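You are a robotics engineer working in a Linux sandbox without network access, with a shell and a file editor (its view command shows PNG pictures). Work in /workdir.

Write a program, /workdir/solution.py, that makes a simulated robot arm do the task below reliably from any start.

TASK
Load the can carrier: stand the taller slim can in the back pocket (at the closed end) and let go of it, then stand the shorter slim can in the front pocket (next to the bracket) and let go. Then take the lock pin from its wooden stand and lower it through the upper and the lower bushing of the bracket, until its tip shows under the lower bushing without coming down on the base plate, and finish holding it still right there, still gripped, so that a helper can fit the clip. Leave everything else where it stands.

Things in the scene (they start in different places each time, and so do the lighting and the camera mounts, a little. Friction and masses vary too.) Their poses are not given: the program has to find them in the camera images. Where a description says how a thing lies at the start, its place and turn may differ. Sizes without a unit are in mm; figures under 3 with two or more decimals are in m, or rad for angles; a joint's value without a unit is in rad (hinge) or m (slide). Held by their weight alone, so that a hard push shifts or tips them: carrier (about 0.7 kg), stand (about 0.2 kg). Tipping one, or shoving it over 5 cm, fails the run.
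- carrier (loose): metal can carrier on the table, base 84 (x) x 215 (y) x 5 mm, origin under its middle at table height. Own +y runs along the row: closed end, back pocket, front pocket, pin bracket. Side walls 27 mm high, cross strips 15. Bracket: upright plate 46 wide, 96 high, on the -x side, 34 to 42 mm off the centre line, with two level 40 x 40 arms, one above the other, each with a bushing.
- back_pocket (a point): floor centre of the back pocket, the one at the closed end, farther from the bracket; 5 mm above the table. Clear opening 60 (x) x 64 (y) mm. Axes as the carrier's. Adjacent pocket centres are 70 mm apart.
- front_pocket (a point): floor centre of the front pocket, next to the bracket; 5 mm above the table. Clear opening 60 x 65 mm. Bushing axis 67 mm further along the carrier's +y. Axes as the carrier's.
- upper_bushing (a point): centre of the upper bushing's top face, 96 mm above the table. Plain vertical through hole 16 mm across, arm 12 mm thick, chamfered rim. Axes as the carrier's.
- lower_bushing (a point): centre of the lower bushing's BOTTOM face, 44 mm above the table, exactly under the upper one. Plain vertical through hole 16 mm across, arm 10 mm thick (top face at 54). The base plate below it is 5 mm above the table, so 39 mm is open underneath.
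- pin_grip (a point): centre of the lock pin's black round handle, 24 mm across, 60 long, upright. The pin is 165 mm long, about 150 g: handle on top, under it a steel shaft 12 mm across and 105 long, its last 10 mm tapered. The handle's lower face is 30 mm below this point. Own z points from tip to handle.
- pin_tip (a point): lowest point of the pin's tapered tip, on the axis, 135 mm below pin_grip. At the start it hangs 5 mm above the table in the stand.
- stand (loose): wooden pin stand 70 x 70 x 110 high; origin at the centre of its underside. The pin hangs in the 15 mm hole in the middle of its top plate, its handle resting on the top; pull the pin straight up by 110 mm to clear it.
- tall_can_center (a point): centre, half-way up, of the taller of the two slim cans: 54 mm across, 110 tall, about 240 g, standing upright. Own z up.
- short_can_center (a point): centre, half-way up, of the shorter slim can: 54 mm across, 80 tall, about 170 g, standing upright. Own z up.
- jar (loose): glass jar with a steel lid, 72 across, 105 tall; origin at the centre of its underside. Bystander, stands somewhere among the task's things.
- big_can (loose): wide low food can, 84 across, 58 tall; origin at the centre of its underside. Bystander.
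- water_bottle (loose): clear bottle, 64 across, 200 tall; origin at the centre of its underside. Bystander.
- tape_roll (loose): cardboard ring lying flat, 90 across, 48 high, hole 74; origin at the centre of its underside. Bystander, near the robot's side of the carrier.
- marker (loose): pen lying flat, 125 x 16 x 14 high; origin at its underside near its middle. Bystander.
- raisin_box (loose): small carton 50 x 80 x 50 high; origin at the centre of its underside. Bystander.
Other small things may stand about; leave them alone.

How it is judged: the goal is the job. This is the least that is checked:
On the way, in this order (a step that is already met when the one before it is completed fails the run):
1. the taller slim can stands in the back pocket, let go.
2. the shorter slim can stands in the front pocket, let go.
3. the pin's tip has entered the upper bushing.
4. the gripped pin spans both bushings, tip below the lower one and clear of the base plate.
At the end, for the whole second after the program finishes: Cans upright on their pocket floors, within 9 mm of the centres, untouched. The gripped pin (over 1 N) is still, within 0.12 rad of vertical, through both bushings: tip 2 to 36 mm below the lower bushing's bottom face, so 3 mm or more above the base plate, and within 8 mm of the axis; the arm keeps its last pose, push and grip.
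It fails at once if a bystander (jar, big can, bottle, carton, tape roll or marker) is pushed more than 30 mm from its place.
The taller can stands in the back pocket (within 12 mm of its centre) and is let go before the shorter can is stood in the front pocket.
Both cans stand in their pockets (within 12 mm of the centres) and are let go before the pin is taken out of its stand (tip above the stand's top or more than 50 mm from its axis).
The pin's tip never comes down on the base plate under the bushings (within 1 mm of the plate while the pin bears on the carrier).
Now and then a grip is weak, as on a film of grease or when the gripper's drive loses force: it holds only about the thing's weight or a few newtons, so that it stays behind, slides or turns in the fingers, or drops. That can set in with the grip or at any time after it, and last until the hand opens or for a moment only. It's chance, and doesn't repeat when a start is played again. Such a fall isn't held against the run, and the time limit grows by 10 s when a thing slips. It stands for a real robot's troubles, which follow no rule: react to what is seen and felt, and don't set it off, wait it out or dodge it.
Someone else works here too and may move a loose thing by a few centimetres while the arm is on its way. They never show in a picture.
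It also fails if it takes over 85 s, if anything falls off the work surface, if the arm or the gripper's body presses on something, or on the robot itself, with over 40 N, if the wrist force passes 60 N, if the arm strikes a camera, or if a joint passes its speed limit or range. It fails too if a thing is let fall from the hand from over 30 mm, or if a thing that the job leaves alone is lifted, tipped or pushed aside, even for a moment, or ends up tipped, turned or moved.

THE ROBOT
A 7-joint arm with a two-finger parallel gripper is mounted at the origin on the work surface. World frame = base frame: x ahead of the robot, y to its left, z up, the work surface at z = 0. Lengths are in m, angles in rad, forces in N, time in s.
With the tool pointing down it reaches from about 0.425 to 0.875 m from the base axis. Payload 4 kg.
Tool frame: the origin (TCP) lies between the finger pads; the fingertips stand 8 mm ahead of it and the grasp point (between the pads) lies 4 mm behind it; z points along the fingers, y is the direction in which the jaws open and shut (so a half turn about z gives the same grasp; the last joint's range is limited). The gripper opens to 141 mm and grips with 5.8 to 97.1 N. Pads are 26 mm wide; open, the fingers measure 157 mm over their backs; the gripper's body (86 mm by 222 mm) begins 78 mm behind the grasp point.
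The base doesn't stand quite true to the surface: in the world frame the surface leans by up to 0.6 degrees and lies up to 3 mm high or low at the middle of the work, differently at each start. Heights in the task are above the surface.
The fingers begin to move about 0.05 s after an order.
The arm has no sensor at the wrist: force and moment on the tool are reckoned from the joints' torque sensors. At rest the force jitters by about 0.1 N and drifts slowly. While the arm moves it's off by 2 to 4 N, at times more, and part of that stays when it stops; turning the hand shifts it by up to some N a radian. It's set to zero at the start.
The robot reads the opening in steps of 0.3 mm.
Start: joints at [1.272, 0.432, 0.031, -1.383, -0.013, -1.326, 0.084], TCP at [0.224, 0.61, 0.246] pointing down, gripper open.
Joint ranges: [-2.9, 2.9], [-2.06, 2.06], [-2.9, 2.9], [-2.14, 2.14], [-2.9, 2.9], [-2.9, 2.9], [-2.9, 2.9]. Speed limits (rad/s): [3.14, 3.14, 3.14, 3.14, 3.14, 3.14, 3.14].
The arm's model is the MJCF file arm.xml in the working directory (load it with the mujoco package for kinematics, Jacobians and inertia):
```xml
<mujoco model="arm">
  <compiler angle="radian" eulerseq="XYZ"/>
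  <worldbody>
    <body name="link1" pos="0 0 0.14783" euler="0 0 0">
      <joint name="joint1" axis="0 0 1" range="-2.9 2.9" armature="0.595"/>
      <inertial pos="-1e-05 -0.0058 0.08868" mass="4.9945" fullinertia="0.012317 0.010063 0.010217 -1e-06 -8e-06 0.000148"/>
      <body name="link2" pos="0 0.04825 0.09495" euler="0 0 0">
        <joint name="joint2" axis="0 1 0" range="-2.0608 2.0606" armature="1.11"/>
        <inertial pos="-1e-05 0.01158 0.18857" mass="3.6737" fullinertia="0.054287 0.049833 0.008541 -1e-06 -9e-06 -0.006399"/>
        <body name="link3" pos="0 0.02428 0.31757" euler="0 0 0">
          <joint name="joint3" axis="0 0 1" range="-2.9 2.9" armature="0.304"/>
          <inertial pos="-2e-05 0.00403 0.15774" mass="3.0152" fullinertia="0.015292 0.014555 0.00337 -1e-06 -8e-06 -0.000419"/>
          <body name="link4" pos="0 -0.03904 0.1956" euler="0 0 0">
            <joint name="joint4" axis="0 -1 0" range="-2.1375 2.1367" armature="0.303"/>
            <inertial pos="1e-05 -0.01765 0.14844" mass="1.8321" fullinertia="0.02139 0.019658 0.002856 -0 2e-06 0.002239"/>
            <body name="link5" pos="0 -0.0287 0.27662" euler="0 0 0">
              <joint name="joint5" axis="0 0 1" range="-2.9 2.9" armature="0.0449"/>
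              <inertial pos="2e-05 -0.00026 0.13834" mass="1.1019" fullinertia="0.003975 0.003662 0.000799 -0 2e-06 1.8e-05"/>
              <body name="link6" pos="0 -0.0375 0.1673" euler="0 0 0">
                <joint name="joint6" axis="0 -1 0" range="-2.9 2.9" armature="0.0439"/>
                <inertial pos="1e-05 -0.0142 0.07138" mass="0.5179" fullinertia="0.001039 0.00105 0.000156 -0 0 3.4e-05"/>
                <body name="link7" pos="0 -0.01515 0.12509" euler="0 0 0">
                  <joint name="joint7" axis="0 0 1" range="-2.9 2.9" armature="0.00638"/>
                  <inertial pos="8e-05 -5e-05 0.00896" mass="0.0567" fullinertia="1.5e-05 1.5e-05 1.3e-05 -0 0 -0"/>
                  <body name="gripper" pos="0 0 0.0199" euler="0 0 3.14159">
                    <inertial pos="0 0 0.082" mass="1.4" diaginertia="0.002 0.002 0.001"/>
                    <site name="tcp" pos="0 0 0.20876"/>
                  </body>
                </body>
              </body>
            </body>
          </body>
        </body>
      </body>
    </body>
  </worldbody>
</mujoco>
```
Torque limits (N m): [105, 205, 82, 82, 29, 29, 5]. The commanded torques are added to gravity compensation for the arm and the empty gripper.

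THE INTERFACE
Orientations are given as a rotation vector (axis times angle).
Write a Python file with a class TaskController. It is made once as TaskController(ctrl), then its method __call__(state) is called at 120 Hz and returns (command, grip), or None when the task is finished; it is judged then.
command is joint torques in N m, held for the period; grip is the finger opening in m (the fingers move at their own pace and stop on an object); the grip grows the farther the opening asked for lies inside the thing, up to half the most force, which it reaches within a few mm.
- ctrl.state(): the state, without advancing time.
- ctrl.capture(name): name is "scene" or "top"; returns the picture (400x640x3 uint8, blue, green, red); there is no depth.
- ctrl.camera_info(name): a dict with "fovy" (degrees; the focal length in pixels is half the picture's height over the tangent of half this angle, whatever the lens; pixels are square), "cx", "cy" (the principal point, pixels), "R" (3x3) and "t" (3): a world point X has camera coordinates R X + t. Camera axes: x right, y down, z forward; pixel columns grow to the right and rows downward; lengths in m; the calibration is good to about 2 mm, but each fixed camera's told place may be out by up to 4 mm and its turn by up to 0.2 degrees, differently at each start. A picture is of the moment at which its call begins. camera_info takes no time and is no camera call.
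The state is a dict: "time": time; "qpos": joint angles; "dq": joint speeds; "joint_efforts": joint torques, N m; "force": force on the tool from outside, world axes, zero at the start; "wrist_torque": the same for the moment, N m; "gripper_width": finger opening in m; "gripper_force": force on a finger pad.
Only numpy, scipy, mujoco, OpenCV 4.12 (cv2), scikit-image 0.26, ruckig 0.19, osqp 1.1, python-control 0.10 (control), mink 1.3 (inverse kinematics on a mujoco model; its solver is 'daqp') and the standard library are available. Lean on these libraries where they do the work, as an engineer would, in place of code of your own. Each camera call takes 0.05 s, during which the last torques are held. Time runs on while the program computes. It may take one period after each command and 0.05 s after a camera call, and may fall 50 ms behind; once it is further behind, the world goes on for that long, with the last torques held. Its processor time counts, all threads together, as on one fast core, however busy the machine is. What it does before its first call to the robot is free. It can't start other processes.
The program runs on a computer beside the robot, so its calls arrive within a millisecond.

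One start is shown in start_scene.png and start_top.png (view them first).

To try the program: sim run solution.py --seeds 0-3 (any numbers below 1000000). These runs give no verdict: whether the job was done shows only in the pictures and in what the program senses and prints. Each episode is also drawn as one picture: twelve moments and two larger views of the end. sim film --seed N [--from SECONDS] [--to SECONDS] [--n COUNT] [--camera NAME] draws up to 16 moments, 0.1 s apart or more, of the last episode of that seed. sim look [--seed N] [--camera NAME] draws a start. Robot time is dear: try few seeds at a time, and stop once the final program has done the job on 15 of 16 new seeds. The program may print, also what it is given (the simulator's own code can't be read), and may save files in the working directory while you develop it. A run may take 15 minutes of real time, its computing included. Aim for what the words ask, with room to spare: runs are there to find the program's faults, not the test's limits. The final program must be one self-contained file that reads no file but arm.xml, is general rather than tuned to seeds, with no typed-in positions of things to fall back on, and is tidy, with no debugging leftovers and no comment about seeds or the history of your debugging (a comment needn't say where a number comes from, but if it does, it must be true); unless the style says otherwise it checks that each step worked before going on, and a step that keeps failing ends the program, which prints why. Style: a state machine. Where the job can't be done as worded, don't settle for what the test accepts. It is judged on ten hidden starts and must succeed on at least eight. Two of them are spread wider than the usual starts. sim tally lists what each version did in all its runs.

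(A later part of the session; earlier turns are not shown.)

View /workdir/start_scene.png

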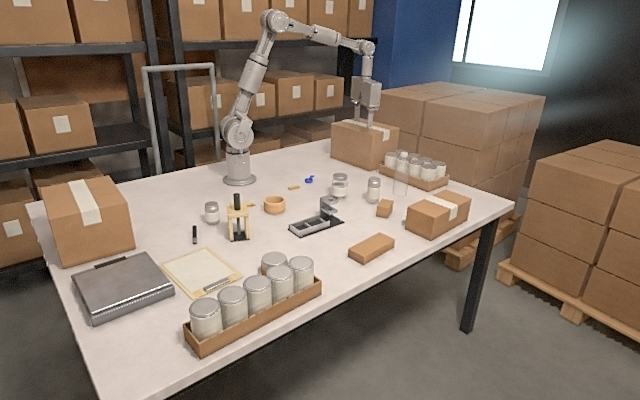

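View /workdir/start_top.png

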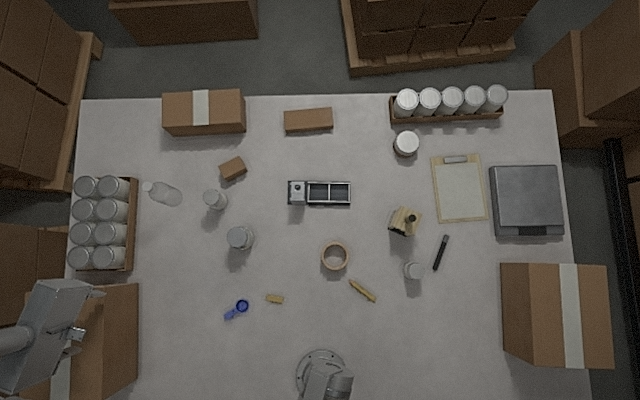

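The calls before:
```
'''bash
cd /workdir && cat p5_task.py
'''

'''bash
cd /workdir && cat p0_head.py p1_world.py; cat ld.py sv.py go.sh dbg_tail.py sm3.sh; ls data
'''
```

```text
# ------------------------------------------------------------------ the job

@dataclass(frozen=True)
class Item:
    name: str
    width: float            # where it is gripped
    grip_height: float      # of the TCP above the thing's origin
    mass: float
    seat: tuple             # where its origin belongs, in the carrier's frame
    rim: float              # how far above that it lands if it misses the opening


ITEMS = [Item("tall_can", 0.054, 0.078, 0.24, (0, -0.0685, 0.005), 0.022),
         Item("short_can", 0.054, 0.060, 0.17, (0, 0.0015, 0.005), 0.022),
         Item("pin", 0.024, 0.138, 0.15, (0, 0.0685, 0.021), 0.070)]    # tip 18 mm below the lower bushing
HOVER = 0.235           # TCP height at which the empty hand clears everything
CARRY = 0.130           # least height of a carried thing's origin
APPROACH_GAP = 0.030    # added to a thing's width to take it
RELEASE_GAP = 0.016     # and to let go of it
FIRM = 44.0             # least pad force of a sound grip
CONTACT = 5.5           # change of force that counts as a touch
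MOST_TRIES = 4
# Sideways corrections (carrier frame) tried in turn when a thing lands on the rim of its seat.
NUDGES = np.array([(0, 0), (0, 0), (3, 0), (-3, 0), (0, 4), (0, -4)]) / 1000


class GiveUp(Exception):
    pass


class TaskController:
    """Each state is a generator that yields once per control period and returns the next state.

    calibrate, then for each item: approach > grasp > carry > aim > lower > release > check_can
    (for the pin: lower > hold).  survey, set_down, let_go and search deal with what goes wrong."""

    def __init__(self, ctrl):
        self.world = World()
        self.ctrl = ctrl
        self.eyes = Eyes({name: Camera(ctrl.camera_info(name)) for name in ("top", "scene")}, self.world)
        self.arm = Arm(ctrl.state())
        self.parking = self.arm.goal.shifted(0.02 * UP)
        self.untouched = None           # the pictures from before anything was touched
        self.grip = 0.09
        self.todo = list(ITEMS)
        self.held = None                # the gripped thing's pose in the tool frame
        self.taken_from = None          # its pose when it was gripped
        self.taken_at = None            # and where the TCP was then
        self.misses = 0                 # landings on the rim of the current seat
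        self.looked_twice = False
        self.failures = {}
        self.machine = self.run()

    def __call__(self, state):
        self.arm.sense(state)
        resting = self.arm.resting
        try:
            next(self.machine)
        except StopIteration:
            return None
        if resting:     # time has passed over pictures and plans
            self.arm.sense(self.ctrl.state())
        return self.arm.torque(), self.grip

    def run(self):
        state = self.calibrate
        try:
            while state:
                self.say(state.__name__)
                state = yield from state()
            self.say("done, held through both bushings")
        except GiveUp as reason:
            self.say(f"giving up: {reason}")

    # ---- bookkeeping and sensing

    @property
    def item(self):
        return self.todo[0]

    @property
    def is_pin(self):
        return self.item.name == "pin"

    def say(self, text):
        print(f"{self.arm.state['time']:5.1f} s  {self.item.name}: {text}")

    def failed(self, reason, limit=MOST_TRIES):
        """Count a failed check; the same one failing too often ends the program."""
        key = self.item.name, reason
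        self.failures[key] = self.failures.get(key, 0) + 1
        if self.failures[key] >= limit:
            raise GiveUp(f"{reason} ({limit} times)")
        self.say(reason)

    def look(self, frames=2):
        yield from self.arm.rest()
        self.eyes.pictures = [Picture(camera, [self.ctrl.capture(name) for _ in range(frames)])
                              for name, camera in self.eyes.cameras.items()]
        self.arm.sense(self.ctrl.state())
        self.show_robot()

    def show_robot(self, qpos=None):
        self.world.put_robot(self.arm.state["qpos"] if qpos is None else qpos, self.arm.state["gripper_width"])
        if self.held:
            self.world.put(self.item.name, self.world.poses["hand"] @ self.held)

    def lost_grip(self):
        return self.held is not None and self.arm.state["gripper_width"] < self.item.width - 0.006

    def weak_grip(self):
        return self.arm.state["gripper_force"] < FIRM

    def touch_guard(self, threshold=CONTACT):
        """A test for a push from below or from the side, compared with now."""
        before = self.arm.force.copy()

        def touched():
            change = self.arm.force - before
            return change[2] > threshold or np.linalg.norm(change) > 2.5 * threshold or self.lost_grip()
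        return touched

    def follow_others(self, point, radius):
        """Keep up with the things near point, which someone may have moved."""
        for name in ("carrier", "pin", "jar", "bottle", "big_can", *CANS):
            pose = self.world.poses.get(name)
            if (pose and name != self.item.name and level_distance(pose.p, point) < radius
                    and self.eyes.share_seen(name) > 0.6):
                self.eyes.follow(name, 0.045)

    def grip_point(self):
        """How far up the held thing the TCP is."""
        return self.held.inverse().p[2]

    def measure_hold(self):
        """Update how the thing sits in the hand, if the pictures show it well enough."""
        most_slide = length_of(self.item.name) - self.grip_point() + 0.002
        score, held = self.eyes.find_in_hand(self.item.name, self.held, most_slide)
        if score > Eyes.FOUND:
            self.held = held
        self.show_robot()
        if self.is_pin:
            self.measure_sag()

    def measure_sag(self, most=0.03):
        sag = self.eyes.pin_sag(most)
        self.held = self.held @ Pose.upright(-sag * UP)
        self.show_robot()
        return sag

    # ---- planning

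    def choose(self, options, width, travel_height):
        """From (cost, pose) options, the reachable hand pose with the most room for its cost."""
        now = hand_angles(self.arm.goal)[0]
        rated = []
        for cost, pose in options:
            wrist = pose([0, 0, -0.35])
            if wrist[2] > 0.26 or wrist[0] < 0.76 and abs(wrist[1]) < 0.45:     # low only over the work area
                room = self.world.hand_clearance(pose, width, self.item.name)
                rated.append((min(room, 0.02) - cost - 0.001 * abs(hand_angles(pose)[0] - now), room, pose))
        self.show_robot()
        for _, room, pose in sorted(rated, key=lambda option: -option[0]):
            if room > -0.005 and self.arm.joints_for(pose.at_height(travel_height), pose) is not None:
                return pose
        raise GiveUp("the hand can't get there without touching something")

    @staticmethod
    def yaws(preferred, count=36):
        """All turns of the hand, each with a small cost for jaws that don't lie as preferred."""
        return [(0.005 * abs(np.sin(angle)), preferred + angle) for angle in np.arange(count) * 2 * np.pi / count]

    def grasp_pose(self):
        thing = self.world.poses[self.item.name]
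        point = thing(UP * self.item.grip_height)
        if thing.standing:
            options = [(cost + 0.025 * abs(lean), hand_pose(point, yaw, lean))
                       for cost, yaw in self.yaws(bearing(point)) for lean in (0, -0.35, 0.35)]
        else:   # leaning towards its upper end leaves less of a lean when it is stood up
            along, floor = bearing(thing.R[:, 2]), point[2] - self.item.width / 2
            options = []
            for lean, (yaw, sign) in itertools.product((0.8, 0.6, 0.4, 0.2, 0.0), ((along, -1), (along + np.pi, 1))):
                fingertips = 0.008 * np.cos(lean) + 0.013 * np.sin(lean)
                position = [*point[:2], max(point[2] - 0.002, floor + fingertips + 0.002)]
                options.append((0.03 * (0.8 - lean), hand_pose(position, yaw, sign * lean)))
        return self.choose(options, self.item.width + APPROACH_GAP, HOVER)

    def standing_pose(self, spot, preferred_yaw):
        """The TCP pose that stands the held thing upright at spot."""
        axis = self.held.R[:, 2]
        options = []
        for cost, yaw in self.yaws(preferred_yaw):
            pose = hand_pose(spot, yaw, np.arctan2(axis[0], -axis[2]))
            options.append((cost, pose.shifted(-pose.R @ self.held.p)))
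        return self.choose(options, self.item.width + RELEASE_GAP, CARRY + self.grip_point())

    def seat(self):
        return self.world.poses["carrier"](np.add(self.item.seat, [*NUDGES[self.misses], 0]))

    def seated_pose(self):
        if self.is_pin:     # jaws towards the scene camera, which then sees any swivel
            jaws = bearing(self.eyes.cameras["scene"].eye - self.seat())
        else:               # jaws across the row
            jaws = self.world.poses["carrier"].yaw
        return self.standing_pose(self.seat(), jaws + np.pi / 2)

    def vantage(self, pose, name):
        """A pose near the given one from which the robot doesn't hide a thing from the top camera."""
        outward = unit(pose.p * [1, 1, 0])
        left, options = np.cross(UP, outward), []
        for aside, out in [(0, 0), (0.04, 0), (0.04, 0.04), (0.08, 0), (0.08, 0.04), (-0.08, 0.04), (0.12, 0),
                           (-0.12, 0), (0.16, 0), (-0.16, 0), (0.2, 0), (-0.2, 0)]:
            option = pose.shifted(aside * left + out * outward)
            if aside and (np.hypot(*option.p[:2]) > 0.82 or abs(option.p[1]) > 0.52):
                continue
            qpos = self.arm.joints_for(option)
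            if qpos is not None:
                self.show_robot(qpos)
                options.append((min(self.eyes.share_seen(name), 0.85) - np.hypot(aside, out), option))
        self.show_robot()
        return max(options, key=lambda option: option[0], default=(0, pose))[1]

    def room_at(self, spot):
        """The room that the held thing would have, standing at spot."""
        self.world.put(self.item.name, Pose.upright(spot))
        room = self.world.clearance([self.item.name])
        self.show_robot()
        return room

    def carry_height(self, *route):
        """The lowest TCP height at which the held thing passes well clear of everything along a route."""
        height = CARRY + self.world.poses["carrier"].p[2]
        for start, end in zip((self.arm.goal, *route), route):
            for point in np.linspace(start.p, end.p, 16):
                while self.room_at([*point[:2], height]) < 0.018:
                    height += 0.01
        return height + self.grip_point()

    def resting_place(self):
        """The nearest place to stand the held thing so as to grip it anew."""
        if self.is_pin:
            return self.world.poses["stand"].p
        floor = self.taken_from.p[2] - (0 if self.taken_from.standing else self.item.width / 2)
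        origin, here = np.r_[self.taken_at[:2], floor], np.r_[self.arm.goal.p[:2], floor]
        if self.taken_from.standing and level_distance(here, origin) < 0.006:
            return here
        around = (here + offset for offset in sorted(grid(0.12, 0.03), key=np.linalg.norm))
        return next((spot for spot in around if np.hypot(*spot[:2]) > 0.44 and self.room_at(spot) > 0.025), origin)

    # ---- motions

    def rise(self, height, **limits):
        """Go straight up, if below height; returns whether the move was stopped."""
        if self.arm.goal.p[2] < height - 0.001:
            return (yield from self.arm.move(self.arm.goal.at_height(height), **limits))
        return False

    def open_to(self, gap):
        self.held, self.arm.payload = None, 0.0
        self.grip = self.item.width + gap
        for _ in range(round(1.2 / DT)):
            if self.arm.state["gripper_width"] > self.grip - 0.002:
                return
            yield from self.arm.wait(DT)

    def park(self):
        """Get out of the cameras' way and look."""
        yield from self.rise(HOVER)
        yield from self.arm.move(hand_pose(self.arm.goal.p, hand_angles(self.arm.goal)[0]))
        yield from self.arm.move(self.parking, 0.6, 1.6)
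        yield from self.look(frames=3)

    # ---- states of the job

    def calibrate(self):
        """Photograph the table while the arm is out of the way, then show the hand to both cameras."""
        yield from self.look(frames=3)
        first_pictures, first_qpos = self.eyes.pictures, self.arm.state["qpos"]
        yield from self.arm.move(self.parking)
        for angle, radius in ((0.48, 0.54), (0.0, 0.68), (-0.48, 0.54)):
            position = radius * np.cos(angle), radius * np.sin(angle), HOVER
            yield from self.arm.move(hand_pose(position, angle), 0.6, 1.6)
            yield from self.look(frames=1)
            self.eyes.note_hand()
        if self.eyes.calibrate() < Eyes.FOUND:
            raise GiveUp("the cameras don't show the hand where the joints put it")
        self.eyes.pictures = first_pictures
        self.show_robot(first_qpos)
        return self.take_stock()

    def take_stock(self):
        self.untouched = self.eyes.pictures
        scores = self.eyes.survey()
        missing = [name for name in ("carrier", "pin", *CANS) if scores[name] < Eyes.FOUND]
        if missing:
            self.failed(f"can't find {', '.join(missing)}", limit=3)
            return self.survey
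        return self.approach

    def approach(self):
        """Go near the thing and see where it is now."""
        name = self.item.name
        self.grip = self.item.width + APPROACH_GAP
        yield from self.rise(HOVER)
        yield from self.arm.rest()
        yield from self.arm.move(self.vantage(self.grasp_pose().at_height(HOVER), name), 0.6, 1.6)
        yield from self.look()
        before = self.world.poses[name].p
        if not self.eyes.follow(name):
            self.failed("not seen where it was")
            return self.search
        moved = level_distance(self.world.poses[name].p, before)
        if moved > 0.008:
            self.say(f"has moved {1000 * moved:.0f} mm")
        if moved > 0.008 and self.eyes.share_seen(name) < 0.5:
            self.failed("moved out of the top camera's sight")
            return self.approach
        self.follow_others(self.world.poses[name].p, 0.2)
        return self.grasp

    def grasp(self):
        """Come down, make sure that the thing is still there, and close the fingers on it."""
        name = self.item.name
        grasp, thing = self.grasp_pose(), self.world.poses[name]
        top = thing.p[2] + (length_of(name) if thing.standing else self.item.width)
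        yield from self.arm.move(grasp.at_height(HOVER))
        touched = yield from self.arm.move(grasp.at_height(top + 0.025), 0.3, stop=self.touch_guard(12))
        if not touched:
            yield from self.look(frames=1)
            if self.eyes.has_moved(name):
                self.failed("moved while the hand came down")
                return self.approach
            if not self.eyes.in_sight(name) and not self.looked_twice:
                self.looked_twice = True
                self.say("hidden from both cameras here, stepping back for another look")
                return self.approach
            touched = yield from self.arm.move(grasp, 0.08, 0.6, stop=self.touch_guard(7))
        if touched and self.arm.tcp.p[2] > grasp.p[2] + 0.006:
            self.failed("the hand touched something on the way down")
            return self.approach
        if touched:
            yield from self.arm.move(self.arm.goal.at_height(self.arm.tcp.p[2] + 0.0015))
        return self.close

    def close(self):
        thing = self.world.poses[self.item.name]
        yield from self.arm.settle()
        self.grip = self.item.width - 0.012
        for _ in range(round(0.8 / DT)):
            yield from self.arm.wait(DT)
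            if not self.weak_grip():
                break
        yield from self.arm.wait(0.1)
        if abs(self.arm.state["gripper_width"] - self.item.width) > 0.004:
            self.failed("the fingers didn't close on it")
            yield from self.open_to(APPROACH_GAP)
            return self.approach
        # The jaws centre the thing and bring its axis into their middle plane.
        held = self.arm.tcp.inverse() @ thing
        R = turn([0, np.arctan2(held.R[0, 2], held.R[2, 2]), 0])
        middle = held(UP * self.item.grip_height) * [1, 0, 1]
        self.held = Pose(middle - self.item.grip_height * R[:, 2], R)
        self.taken_from, self.taken_at = thing, self.arm.tcp.p
        self.arm.payload, self.looked_twice = self.item.mass, False
        return self.carry if thing.standing or self.is_pin else self.stand_up

    def carry(self):
        """Lift the thing and take it to where both it and the carrier can be seen."""
        yield from self.arm.rest()
        seated = self.seated_pose()
        vantage = self.vantage(seated.at_height(self.carry_height(seated)), "carrier")
        height = self.carry_height(vantage, seated)
        stopped = yield from self.rise(height, speed=0.2, acceleration=0.7, stop=self.weak_grip)
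        if not stopped:
            stopped = yield from self.arm.move(vantage.at_height(self.arm.goal.p[2]), 0.33, 0.9, stop=self.weak_grip)
        if stopped:
            self.failed("the grip is weak")
            return self.set_down
        return self.aim

    def aim(self):
        """See where the carrier is now and how the thing sits in the hand."""
        yield from self.look()
        if self.lost_grip():
            return self.let_go
        before = self.world.poses["carrier"]
        if not self.eyes.follow("carrier") and self.eyes.find_carrier() < Eyes.FOUND:
            self.world.put("carrier", before)
            self.failed("the carrier isn't seen")
            return self.carry
        self.measure_hold()
        return self.lower

    def lower(self):
        """Bring the thing over its seat and let it down until it is home or touches."""
        seated = self.seated_pose()
        yield from self.rise(self.carry_height(seated))
        yield from self.arm.move(seated.at_height(self.arm.goal.p[2]), 0.3, 0.8, stop=self.lost_grip)
        if not (yield from self.arm.move(seated.shifted(UP * (self.item.rim + 0.014)), 0.2, 0.8,
                                         stop=self.touch_guard(8))):
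            yield from self.look(frames=1)
            if self.eyes.has_moved("carrier"):
                self.failed("the carrier moved while the hand came down")
                return self.carry
            if self.is_pin and self.weak_grip():
                self.failed("the grip is weak")
                return self.set_down
            if self.is_pin:
                seated = end = seated.shifted(UP * self.measure_sag())
            else:       # until the floor is felt, however the can sits in the hand
                end = seated.at_height(min(seated.p[2], self.seat()[2] + self.item.grip_height) - 0.008)
            yield from self.arm.move(end, 0.04 if self.is_pin else 0.028, 0.3, stop=self.touch_guard())
        if self.lost_grip():
            return self.let_go
        if self.arm.tcp.p[2] < seated.p[2] + 0.007:
            return self.hold if self.is_pin else self.release
        self.failed("stopped above its seat", limit=len(NUDGES))
        self.misses += 1
        return self.carry

    def release(self):
        yield from self.arm.move(self.arm.goal.shifted(UP * 0.0007), 0.02)
        yield from self.open_to(RELEASE_GAP)
        self.world.put(self.item.name, Pose.upright(self.seat()))
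        yield from self.rise(HOVER, speed=0.35)
        return self.check_can

    def check_can(self):
        """See that the can stands on its pocket's floor."""
        name = self.item.name
        yield from self.arm.rest()
        yield from self.arm.move(self.vantage(self.arm.goal, name), 0.6, 1.6)
        yield from self.look()
        if self.eyes.share_seen("carrier") > 0.4:
            self.eyes.follow("carrier", 0.02)
        if not self.eyes.follow(name, 0.02):
            self.failed("not seen in its pocket")
            return self.search
        if not self.tick_off_can():
            self.failed("not standing on its pocket's floor")
        return self.approach

    def tick_off_can(self):
        """Go on to the next item if the can is seen to stand in its pocket."""
        can = self.world.poses[self.item.name]
        miss = self.world.poses["carrier"].inverse()(can.p) - self.item.seat
        if not can.standing or (abs(miss) > (0.008, 0.009, 0.008)).any():
            return False
        self.say(f"stands {1000 * np.hypot(*miss[:2]):.0f} mm from its pocket's centre")
        self.todo.pop(0)
        self.misses = 0
        return True

    def hold(self):
        """Finish once the gripped pin is seen, twice, to hang at its height."""
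        for _ in range(2):
            yield from self.arm.wait(0.25)
            yield from self.look()
            if self.lost_grip():
                return self.let_go
            self.measure_sag(most=self.item.seat[2] + 0.002)
            too_low = self.seat()[2] - self.world.poses["pin"].p[2]
            if abs(too_low) > 0.007:
                break
        else:
            self.say(f"tip {1000 * (0.039 - self.item.seat[2] + too_low):.0f} mm below the lower bushing, "
                     f"gripped with {self.arm.state['gripper_force']:.0f} N")
            yield from self.arm.wait(0.2)
            return None
        self.failed("the pin has slid in the fingers")
        if self.weak_grip() and too_low > 0.016:
            self.say("its tip may be on the base plate")
            return self.regrip_on_plate
        yield from self.arm.move(self.arm.goal.shifted(UP * too_low), 0.03, 0.3, stop=self.touch_guard())
        return self.set_down if self.weak_grip() else self.hold

    # ---- states that deal with trouble

    def survey(self):
        """Look for everything once more."""
        yield from self.park()
        return self.take_stock()

    def regrip_on_plate(self):
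        """Grip the pin anew where it stands in the bushings, and draw it up to its height."""
        base = self.world.poses["carrier"]([*self.item.seat[:2], 0])
        grasp = self.arm.goal.at_height(base[2] + self.item.grip_height)
        yield from self.open_to(RELEASE_GAP)
        self.world.put("pin", Pose.upright(base))
        yield from self.arm.move(grasp, 0.08, 0.6, stop=self.touch_guard(7))
        if (yield from self.close()) != self.carry:
            return self.approach
        yield from self.rise(self.arm.goal.p[2] + self.item.seat[2], speed=0.04)
        return self.hold

    def stand_up(self):
        """Lift a can that was lying, so as to stand it on the table."""
        if (yield from self.rise(HOVER - 0.03, speed=0.2, acceleration=0.7, stop=self.lost_grip)):
            return self.let_go
        return self.set_down

    def set_down(self):
        """Stand the held thing on the table, or the pin in its stand, and open the hand."""
        if self.lost_grip():
            return self.let_go
        spot, goal = self.resting_place(), self.arm.goal
        hanging = goal @ self.held
        if not hanging.standing and goal.p[2] < 0.08:       # it has hardly left the table
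            yield from self.arm.move(goal.at_height(self.taken_at[2] + 0.003), 0.1, stop=self.touch_guard())
            return self.let_go
        if hanging.standing and (not self.is_pin or level_distance(hanging.p, spot) < 0.006):
            end = goal.shifted(spot - hanging.p)
        else:
            yield from self.arm.rest()
            end = self.standing_pose(spot, hand_angles(goal)[0])
        if level_distance(hanging.p, spot) > 0.006 or not hanging.standing:
            yield from self.rise(self.carry_height(end), speed=0.15, acceleration=0.4, stop=self.lost_grip)
            yield from self.arm.move(end.at_height(self.arm.goal.p[2]), 0.4, 0.9, stop=self.lost_grip)
        else:
            end = goal.at_height(end.p[2])
        clear = end.shifted(UP * 0.02)
        if not (self.arm.goal.p[2] > clear.p[2] and (yield from self.arm.move(
                clear, 0.1 if self.is_pin else 0.25, 1.0, stop=self.touch_guard(7)))):
            yield from self.arm.move(end.shifted(-0.006 * UP), 0.035, 0.4, stop=self.touch_guard())
        if self.lost_grip():
            return self.let_go
        if self.arm.tcp.p[2] > end.p[2] + 0.04:
            self.failed("it can't be set down here")
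            return self.carry
        yield from self.arm.move(self.arm.goal.shifted(UP * 0.0007), 0.02)
        yield from self.open_to(RELEASE_GAP)
        self.world.put(self.item.name, Pose.upright(spot))
        return self.approach

    def let_go(self):
        """Open the hand after the thing has slipped from it."""
        self.failed("slipped out of the fingers")
        fell_back = level_distance(self.arm.tcp.p, self.taken_at) < 0.01
        yield from self.open_to(RELEASE_GAP)
        self.world.put(self.item.name, self.taken_from)
        return self.approach if fell_back else self.search

    def search(self):
        """Look all over the table for a thing that was dropped or lost from sight."""
        name = self.item.name
        last_seen = self.world.poses[name]
        self.world.remove(name)
        yield from self.park()
        for _ in range(10):     # it may still be rolling
            earlier = self.eyes.pictures
            yield from self.look()
            if not self.eyes.anything_stirs(earlier):
                break
        self.follow_others(last_seen.p, np.inf)
        score = self.eyes.find_dropped(name, self.untouched)
        found = self.world.poses[name]
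        self.world.put(name, last_seen)
        if not self.eyes.follow(name, 0.01) or self.eyes.refine(name) < score:
            self.world.put(name, found if score >= Eyes.FOUND else last_seen)
            if score < Eyes.FOUND:
                self.failed("can't be found", limit=3)
                return self.search
        if not self.is_pin:
            self.tick_off_can()
        return self.approach
```

```text
"""Load the can carrier and hold the lock pin through both of its bushings.

The things are found by matching the edges of simple solid models to both
cameras, which are first calibrated against the robot's own hand.  A state
machine (TaskController) does the job with force-guarded moves and checks each
step before going on.  Units: m, rad, N, s.
"""
import itertools
from dataclasses import dataclass

import cv2
import mink
import mujoco
import numpy as np
import ruckig
from scipy.ndimage import maximum_filter
from scipy.optimize import least_squares, linear_sum_assignment
from scipy.spatial.transform import Rotation

cv2.setNumThreads(1)

ARM_FILE = "arm.xml"
DT = 1 / 120
UP = np.array([0.0, 0.0, 1.0])


def turn(rotvec):
    return Rotation.from_rotvec(rotvec).as_matrix()


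def unit(v):
    return v / (np.linalg.norm(v, axis=-1, keepdims=True) + 1e-12)


def bearing(point):
    return np.arctan2(point[1], point[0])


def level_distance(a, b):
    return np.linalg.norm((a - b)[:2])


@dataclass(frozen=True)
class Pose:
    p: np.ndarray
    R: np.ndarray

    @staticmethod
    def upright(p, yaw=0.0):
        return Pose(np.array(p, float), turn(UP * yaw))

    def __call__(self, points):
        return np.asarray(points) @ self.R.T + self.p

    def __matmul__(self, other):
        return Pose(self(other.p), self.R @ other.R)

    def inverse(self):
        return Pose(-self.R.T @ self.p, self.R.T)

    def shifted(self, offset):
        return Pose(self.p + offset, self.R)

    def turned(self, angle):
        """Turned about the vertical through its own origin."""
        return Pose(self.p, turn(UP * angle) @ self.R)

    def at_height(self, height):
        return self.shifted(UP * (height - self.p[2]))

    @property
    def standing(self):
        return self.R[2, 2] > 0.9

    @property
    def yaw(self):
        return bearing(self.R[:, 0])


# ------------------------------------------------------------------ solid models

@dataclass(frozen=True)
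class Part:
    """A box (three half sizes) or an upright cylinder (radius, half height)."""
    centre: np.ndarray
    size: np.ndarray
    dark: bool = False
    drawn: bool = True      # False: it hides and obstructs, but its edges are not matched


def box(x, y, z, **kw):
    """A box from its three extents in mm."""
    span = np.array([x, y, z]) / 1000
    return Part(span.mean(1), (span[:, 1] - span[:, 0]) / 2, **kw)


def cylinder(diameter, z0, z1, y=0.0, **kw):
    """A cylinder from its sizes in mm."""
    return Part(np.array([0, y, (z0 + z1) / 2]) / 1000, np.array([diameter, z1 - z0]) / 2000, **kw)


def finger(side):
    return box((-13, 13), sorted((0, 9 * side)), (-85, 8), drawn=False)


# The origin of a thing is the centre of its underside; the hand's is the TCP.
SHAPES = {
    "carrier": [box((-42, 42), (-107.5, 107.5), (0, 5), dark=True),
                box((-34, -30), (-104, 39), (5, 27)), box((30, 34), (-104, 39), (5, 27)),
                box((-30, 30), (-104, -100), (5, 27)),
                box((-30, 30), (-36, -31), (5, 15)), box((-30, 30), (34, 39), (5, 15)),
                box((-42, -34), (45.5, 91.5), (5, 96)),
                box((-34, 20), (48.5, 88.5), (84, 96)), box((-34, 20), (48.5, 88.5), (44, 54)),
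                cylinder(17, 96, 96.1, y=68.5, dark=True)],
    "stand": [box((-35, 35), (-35, 35), (0, 110))],
    "pin": [cylinder(24, 110, 170, dark=True), cylinder(12, 5, 110)],
    "tall_can": [cylinder(52, 0, 110), cylinder(55, 17, 77)],
    "short_can": [cylinder(52, 0, 80), cylinder(55, 12, 56)],
    "jar": [cylinder(72, 0, 80, drawn=False), cylinder(73, 16, 55), cylinder(63, 90, 105)],
    "big_can": [cylinder(83, 0, 58)],
    "bottle": [cylinder(64, 0, 125), cylinder(50, 125, 184, drawn=False), cylinder(29, 184, 200)],
    "tape_roll": [cylinder(90, 0, 48), cylinder(74, 48, 48.1)],
    "hand": [box((-26.5, 26.5), (-111, 111), (-208.8, -99.5)),
             box((-72, -26), (-16, 16), (-115, -80), drawn=False)],
    "hand_envelope": [box((-43, 43), (-111, 111), (-209, -82)), box((-75, -26), (-18, 18), (-115, -76)),
                      cylinder(170, -400, -300)],
    "left_finger": [finger(1)],
    "right_finger": [finger(-1)],
}
CANS = ("tall_can", "short_can")
THINGS = [name for name in SHAPES if "hand" not in name and "finger" not in name]
# Capsules that cover the arm in a picture: link, both ends, radius.
ARM_CAPSULES = [("link1", (0, 0, -0.1), (0, 0, 0.1), 0.085), ("link2", (0, 0, 0), (0, 0.02, 0.32), 0.075),
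                ("link3", (0, 0, 0), (0, 0, 0.2), 0.07), ("link4", (0, 0.08, 0), (0, -0.04, 0), 0.065),
                ("link4", (0, -0.01, 0), (0, -0.029, 0.27), 0.048), ("link5", (0, 0, 0), (0, 0, 0.167), 0.028),
                ("link6", (0, 0.085, 0), (0, 0, 0), 0.038), ("link6", (0, -0.015, 0), (0, -0.015, 0.125), 0.027)]
NOWHERE = Pose.upright([0, 0, -5])


def length_of(name):
    return max(part.centre[2] + part.size[-1] for part in SHAPES[name])


def edge_samples(part, eye, spacing):
    """Points and tangents along a part's edges and its contour as seen from eye."""
    points, tangents = [], []

    def line(a, b):
        n = int(np.linalg.norm(b - a) / spacing)
        points.append(a + np.outer((np.arange(n) + 0.5) / max(n, 1), b - a))
        tangents.append(np.tile(unit(b - a), (n, 1)))

    if len(part.size) == 3:
        for axis, signs in itertools.product(range(3), itertools.product((-1, 1), repeat=2)):
            line(*(part.size * np.insert(signs, axis, end) for end in (-1, 1)))
    else:
        radius, half = part.size
        angle = np.linspace(0, 2 * np.pi, max(12, int(2 * np.pi * radius / spacing)), endpoint=False)
        ring = np.c_[np.cos(angle), np.sin(angle), 0 * angle]
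        for end in (-half, half):
            points.append(radius * ring + end * UP)
            tangents.append(np.cross(UP, ring))
        side = radius * unit(np.cross(UP, eye - part.centre))
        for contour in (side, -side):
            line(contour - half * UP, contour + half * UP)
    return np.vstack(points) + part.centre, np.vstack(tangents)


@dataclass
class Outline:
    """Visible edge points in a thing's own frame.  polarity is +-1 where the picture must get
    lighter or darker along the edge's normal, 0 where either may happen."""
    points: np.ndarray
    tangents: np.ndarray
    polarity: np.ndarray


class World:
    """Where the things are believed to be, as a MuJoCo scene for visibility and distances."""

    def __init__(self):
        spec = mujoco.MjSpec.from_file(ARM_FILE)
        for link, a, b, radius in ARM_CAPSULES:
            spec.body(link).add_geom(type=mujoco.mjtGeom.mjGEOM_CAPSULE, fromto=[*a, *b], size=[radius, 0, 0])
        for name, parts in SHAPES.items():
            body = spec.worldbody.add_body(name=name, mocap=True, pos=NOWHERE.p)
            for i, part in enumerate(parts):
                kind = mujoco.mjtGeom.mjGEOM_BOX if len(part.size) == 3 else mujoco.mjtGeom.mjGEOM_CYLINDER
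                body.add_geom(name=f"{name}{i}", type=kind, pos=part.centre, size=np.resize(part.size, 3))
        self.model = spec.compile()
        self.data = mujoco.MjData(self.model)
        self.geoms = {name: [self.model.geom(f"{name}{i}").id for i in range(len(parts))]
                      for name, parts in SHAPES.items()}
        self.dark = np.zeros(self.model.ngeom + 1)      # the last entry stands for the table
        for name, parts in SHAPES.items():
            self.dark[self.geoms[name]] = [part.dark for part in parts]
        self.poses = {}

    def put(self, name, pose):
        self.poses[name] = pose
        i = self.model.body(name).mocapid[0]
        self.data.mocap_pos[i] = pose.p
        mujoco.mju_mat2Quat(self.data.mocap_quat[i], pose.R.ravel())
        mujoco.mj_kinematics(self.model, self.data)

    def move(self, name, pose, riders):
        """Put a thing somewhere else, together with what goes along with it."""
        change = pose @ self.poses[name].inverse()
        for moved in (name, *riders):
            self.put(moved, change @ self.poses[moved])

    def remove(self, *names):
        for name in names:
            self.put(name, NOWHERE)
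            self.poses.pop(name, None)

    def put_hand(self, tcp, width):
        self.put("hand", tcp)
        self.put("left_finger", tcp.shifted(tcp.R[:, 1] * width / 2))
        self.put("right_finger", tcp.shifted(-tcp.R[:, 1] * width / 2))

    def put_robot(self, qpos, width):
        self.data.qpos[:] = qpos
        mujoco.mj_kinematics(self.model, self.data)
        self.put_hand(Pose(self.data.site_xpos[0].copy(), self.data.site_xmat[0].reshape(3, 3).copy()), width)

    def clearance(self, movers, ignore=(), limit=0.05):
        """The least distance from the movers to the things on the table."""
        fixed = [geom for name in THINGS if name in self.poses and name not in (*movers, *ignore)
                 for geom in self.geoms[name]]
        return min(mujoco.mj_geomDistance(self.model, self.data, a, b, limit, None)
                   for name in movers for a in self.geoms[name] for b in fixed)

    def hand_clearance(self, tcp, width, target):
        """The room around the hand at a pose, apart from the thing it is after."""
        self.put_hand(tcp, width)
        self.put("hand_envelope", tcp)
        distance = self.clearance(["hand_envelope", "left_finger", "right_finger"], [target])
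        self.remove("hand_envelope")
        return distance

    def cast(self, eye, targets):
        """The geom that each ray from eye towards a target hits (-1: none), and how far off."""
        n = len(targets)
        geom, distance = np.zeros(n, np.int32), np.zeros(n)
        mujoco.mj_multiRay(self.model, self.data, eye, unit(targets - eye).ravel(), None, True, -1,
                           geom, distance, None, n, 10.0)
        return geom, np.where(geom < 0, np.inf, distance)

    @staticmethod
    def surface_points(name):
        """Points spread just inside a thing's edges."""
        return np.vstack([0.9 * (edge_samples(part, part.centre + [1, 0, 0], 0.02)[0] - part.centre) + part.centre
                          for part in SHAPES[name]])

    def outline(self, name, eye, spacing=0.006):
        """The edges of a thing that can be seen from eye."""
        pose = self.poses[name]
        samples = [edge_samples(part, pose.inverse()(eye), spacing) for part in SHAPES[name] if part.drawn]
        points, tangents = (np.vstack(column) for column in zip(*samples))
        placed = pose(points)
        across = np.cross(unit(placed - eye), tangents @ pose.R.T)
        normal = unit(across)
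        reach = np.linalg.norm(placed - eye, axis=1)
        (ahead, far_a), (behind, far_b) = (self.cast(eye, placed + side * normal) for side in (0.001, -0.001))
        seen = np.minimum(far_a, far_b) > reach - 0.009
        seen &= np.diff(np.floor(np.cumsum(np.linalg.norm(across, axis=1))), prepend=0) > 0     # even in the picture
        polarity = self.dark[behind] - self.dark[ahead]
        if name == "carrier":       # steel on steel shows too faintly
            seen &= polarity != 0
        polarity[~np.isin(np.where(polarity > 0, behind, ahead), self.geoms[name])] = 0
        return Outline(points[seen], tangents[seen], polarity[seen])


import os;os.environ['OMP_NUM_THREADS']='1';os.environ['OPENBLAS_NUM_THREADS']='1'
from solution import *
import pickle
def load(s,n=4):
    d=pickle.load(open(f'data/d{s:02d}.pkl','rb'));W=World();C={c:Camera(d[c]) for c in('top','scene')};E=Eyes(C,W)
    for p in d['pics']:
        W.put_robot(p['q_scene'],p['w']);E.pictures=[Picture(C[c],[p[c]]) for c in C];E.note_hand()
    E.cs=E.calibrate()
    W.put_robot(d['first']['q'],.14);E.pictures=[Picture(C[c],d['first'][c][:n]) for c in C]
    return E
import os;os.environ['OMP_NUM_THREADS']='1';os.environ['OPENBLAS_NUM_THREADS']='1'
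from ld import *
import pickle,sys,time
from multiprocessing import Pool
COL=dict(carrier=(0,255,255),pin=(255,0,255),stand=(255,255,0),tall_can=(0,0,255),short_can=(0,255,0),jar=(255,0,0),big_can=(0,128,255),bottle=(255,128,128),tape_roll=(255,255,255))
def draw(E,Z=2):
    o=[]
    for pic,(x0,y0,w,h) in zip(E.pictures,[(130,120,340,190),(170,140,280,190)]):
        im=cv2.resize(pic.colour[y0:y0+h,x0:x0+w].astype(np.uint8),None,fx=Z,fy=Z,interpolation=2)
        for n in COL:
            if n in E.world.poses:
                for x in pic.camera.draw(E.world.outline(n,pic.camera.eye,.01),E.world.poses[n])[0]:cv2.circle(im,tuple(((x-[x0,y0]+.5)*Z).astype(int)),0 if Z<2 else 1,COL[n],-1)
        o.append(im)
    return np.hstack(o)
def one(s):
    E=load(s);W=E.world;t=time.process_time();sc=E.survey();t=time.process_time()-t
    im=draw(E,1.5);cv2.putText(im,str(s),(5,20),0,.7,(0,0,255),2)
    T=E.T[2][:,:3];v=sorted(sum(T[i,p[i]] for i in range(3)) for p in itertools.permutations(range(3)));sc['cal']=v[-1]-v[-2];sc['z']=W.poses['carrier'].p[2]*1e3;return s,t,sc,im,W.poses
if __name__=='__main__':
    S=range(int(sys.argv[1]),int(sys.argv[2]));R=Pool(4).map(one,S)
    for s,t,sc,im,P in R:print(s,'%.2fs'%t,' '.join('%s %.2f'%(k[:5],sc[k]) for k in [*COL,'cal','z']))
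    print('margins',np.sort([r[2]['cal'] for r in R]).round(2)[:10],np.mean([r[2]['cal'] for r in R]))
    pickle.dump({r[0]:r[4] for r in R},open('data/poses.pkl','wb'))
    for k in range(len(R)//12):cv2.imwrite(f'pics/sv{k}.png',np.vstack([np.hstack([R[i][3],R[i+1][3]]) for i in range(k*12,k*12+12,2)]))
sh mk.sh; cat solution.py dbg_tail.py > dev.py; sim run dev.py --seeds $1 > o.log; python ren.py o.log r; cat o.log >> all.log

import pickle as _pk
np.set_printoptions(precision=1, suppress=True, linewidth=200)
_Base = TaskController
class TaskController(_Base):
    def __init__(s, ctrl):
        s.L=[]; s.looks=[]
        class C:
            def __getattr__(_, k): return getattr(ctrl, k)
            def capture(_, n):
                im = ctrl.capture(n); s.looks.append((n, s.arm.state['time'], s.arm.state['qpos'], s.arm.state['gripper_width'], im, dict(s.world.poses) and {k:(v.p,v.R) for k,v in s.world.poses.items()})); return im
        super().__init__(C())
        s.tag='%08x'%(int(abs(ctrl.camera_info('top')['t'][0])*1e9)); print('TAG',s.tag); s.last=0
    def dump(s):
        _pk.dump(dict(log=s.L,looks=s.looks[-60:],info={n:s.ctrl.camera_info(n) for n in ('top','scene')},err={n:c.error for n,c in s.eyes.cameras.items()}),open('data/r_%s.pkl'%s.tag,'wb'))
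    def __call__(s, st):
        r=super().__call__(st)
        s.L.append((st['time'],*s.arm.tcp.p,*s.arm.goal.p,*st['force'],st['gripper_width'],st['gripper_force'],*st['wrist_torque'],*st['dq']))
        if r is None or (s.arm.resting and st['time']>s.last+200): s.last=st['time']; s.dump()
        return r
    def torque_hook(s): pass
grep -vE ': (carry|aim|lower|grasp|release|check_can|approach|calibrate|hold|close)$|TAG|printed|drawn' o.log | sed 's/forces smoothed.*limit)//; s/^ *//; s/tall_can/T/;s/short_can/S/; s/  */ /g; s/ from its pocket.s centre//; s/ of it while the program computed//' | awk '/^seed/{print ""} {printf "%s | ",$0}'; echo
c00.pkl
c01.pkl
c02.pkl
c03.pkl
c04.pkl
c05.pkl
d00.pkl
d01.pkl
d02.pkl
d03.pkl
d04.pkl
d05.pkl
d06.pkl
d07.pkl
d08.pkl
d09.pkl
d10.pkl
d11.pkl
d12.pkl
d13.pkl
d14.pkl
d15.pkl
d16.pkl
d17.pkl
d18.pkl
d19.pkl
d20.pkl
d21.pkl
d22.pkl
d23.pkl
d24.pkl
d25.pkl
d26.pkl
d27.pkl
d28.pkl
d29.pkl
d30.pkl
d31.pkl
d32.pkl
d33.pkl
d34.pkl
d35.pkl
exp1.log
exp1_1.pkl
exp1_2.pkl
exp1_3.pkl
exp1_4.pkl
poses.pkl
r00.pkl
r01.pkl
r02.pkl
r03.pkl
r04.pkl
r05.pkl
r06.pkl
r07.pkl
r08.pkl
r09.pkl
r10.pkl
r100.pkl
r101.pkl
r102.pkl
r103.pkl
r104.pkl
r105.pkl
r106.pkl
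r107.pkl
r108.pkl
r109.pkl
r11.pkl
r110.pkl
r111.pkl
r112.pkl
r113.pkl
r114.pkl
r115.pkl
r12.pkl
r13.pkl
r14.pkl
r15.pkl
r16.pkl
r17.pkl
r18.pkl
r19.pkl
r20.pkl
r21.pkl
r22.pkl
r23.pkl
r24.pkl
r25.pkl
r26.pkl
r27.pkl
r28.pkl
r29.pkl
r30.pkl
r33.pkl
r38.pkl
r_00c87928.pkl
r_02a51822.pkl
s00.pkl
s01.pkl
s02.pkl
s03.pkl
s04.pkl
s05.pkl
s06.pkl
s07.pkl
s08.pkl
s09.pkl
s10.pkl
s11.pkl
s12.pkl
s13.pkl
s14.pkl
s15.pkl
s16.pkl
s17.pkl
s18.pkl
s19.pkl
s20.pkl
s21.pkl
s22.pkl
s23.pkl
```

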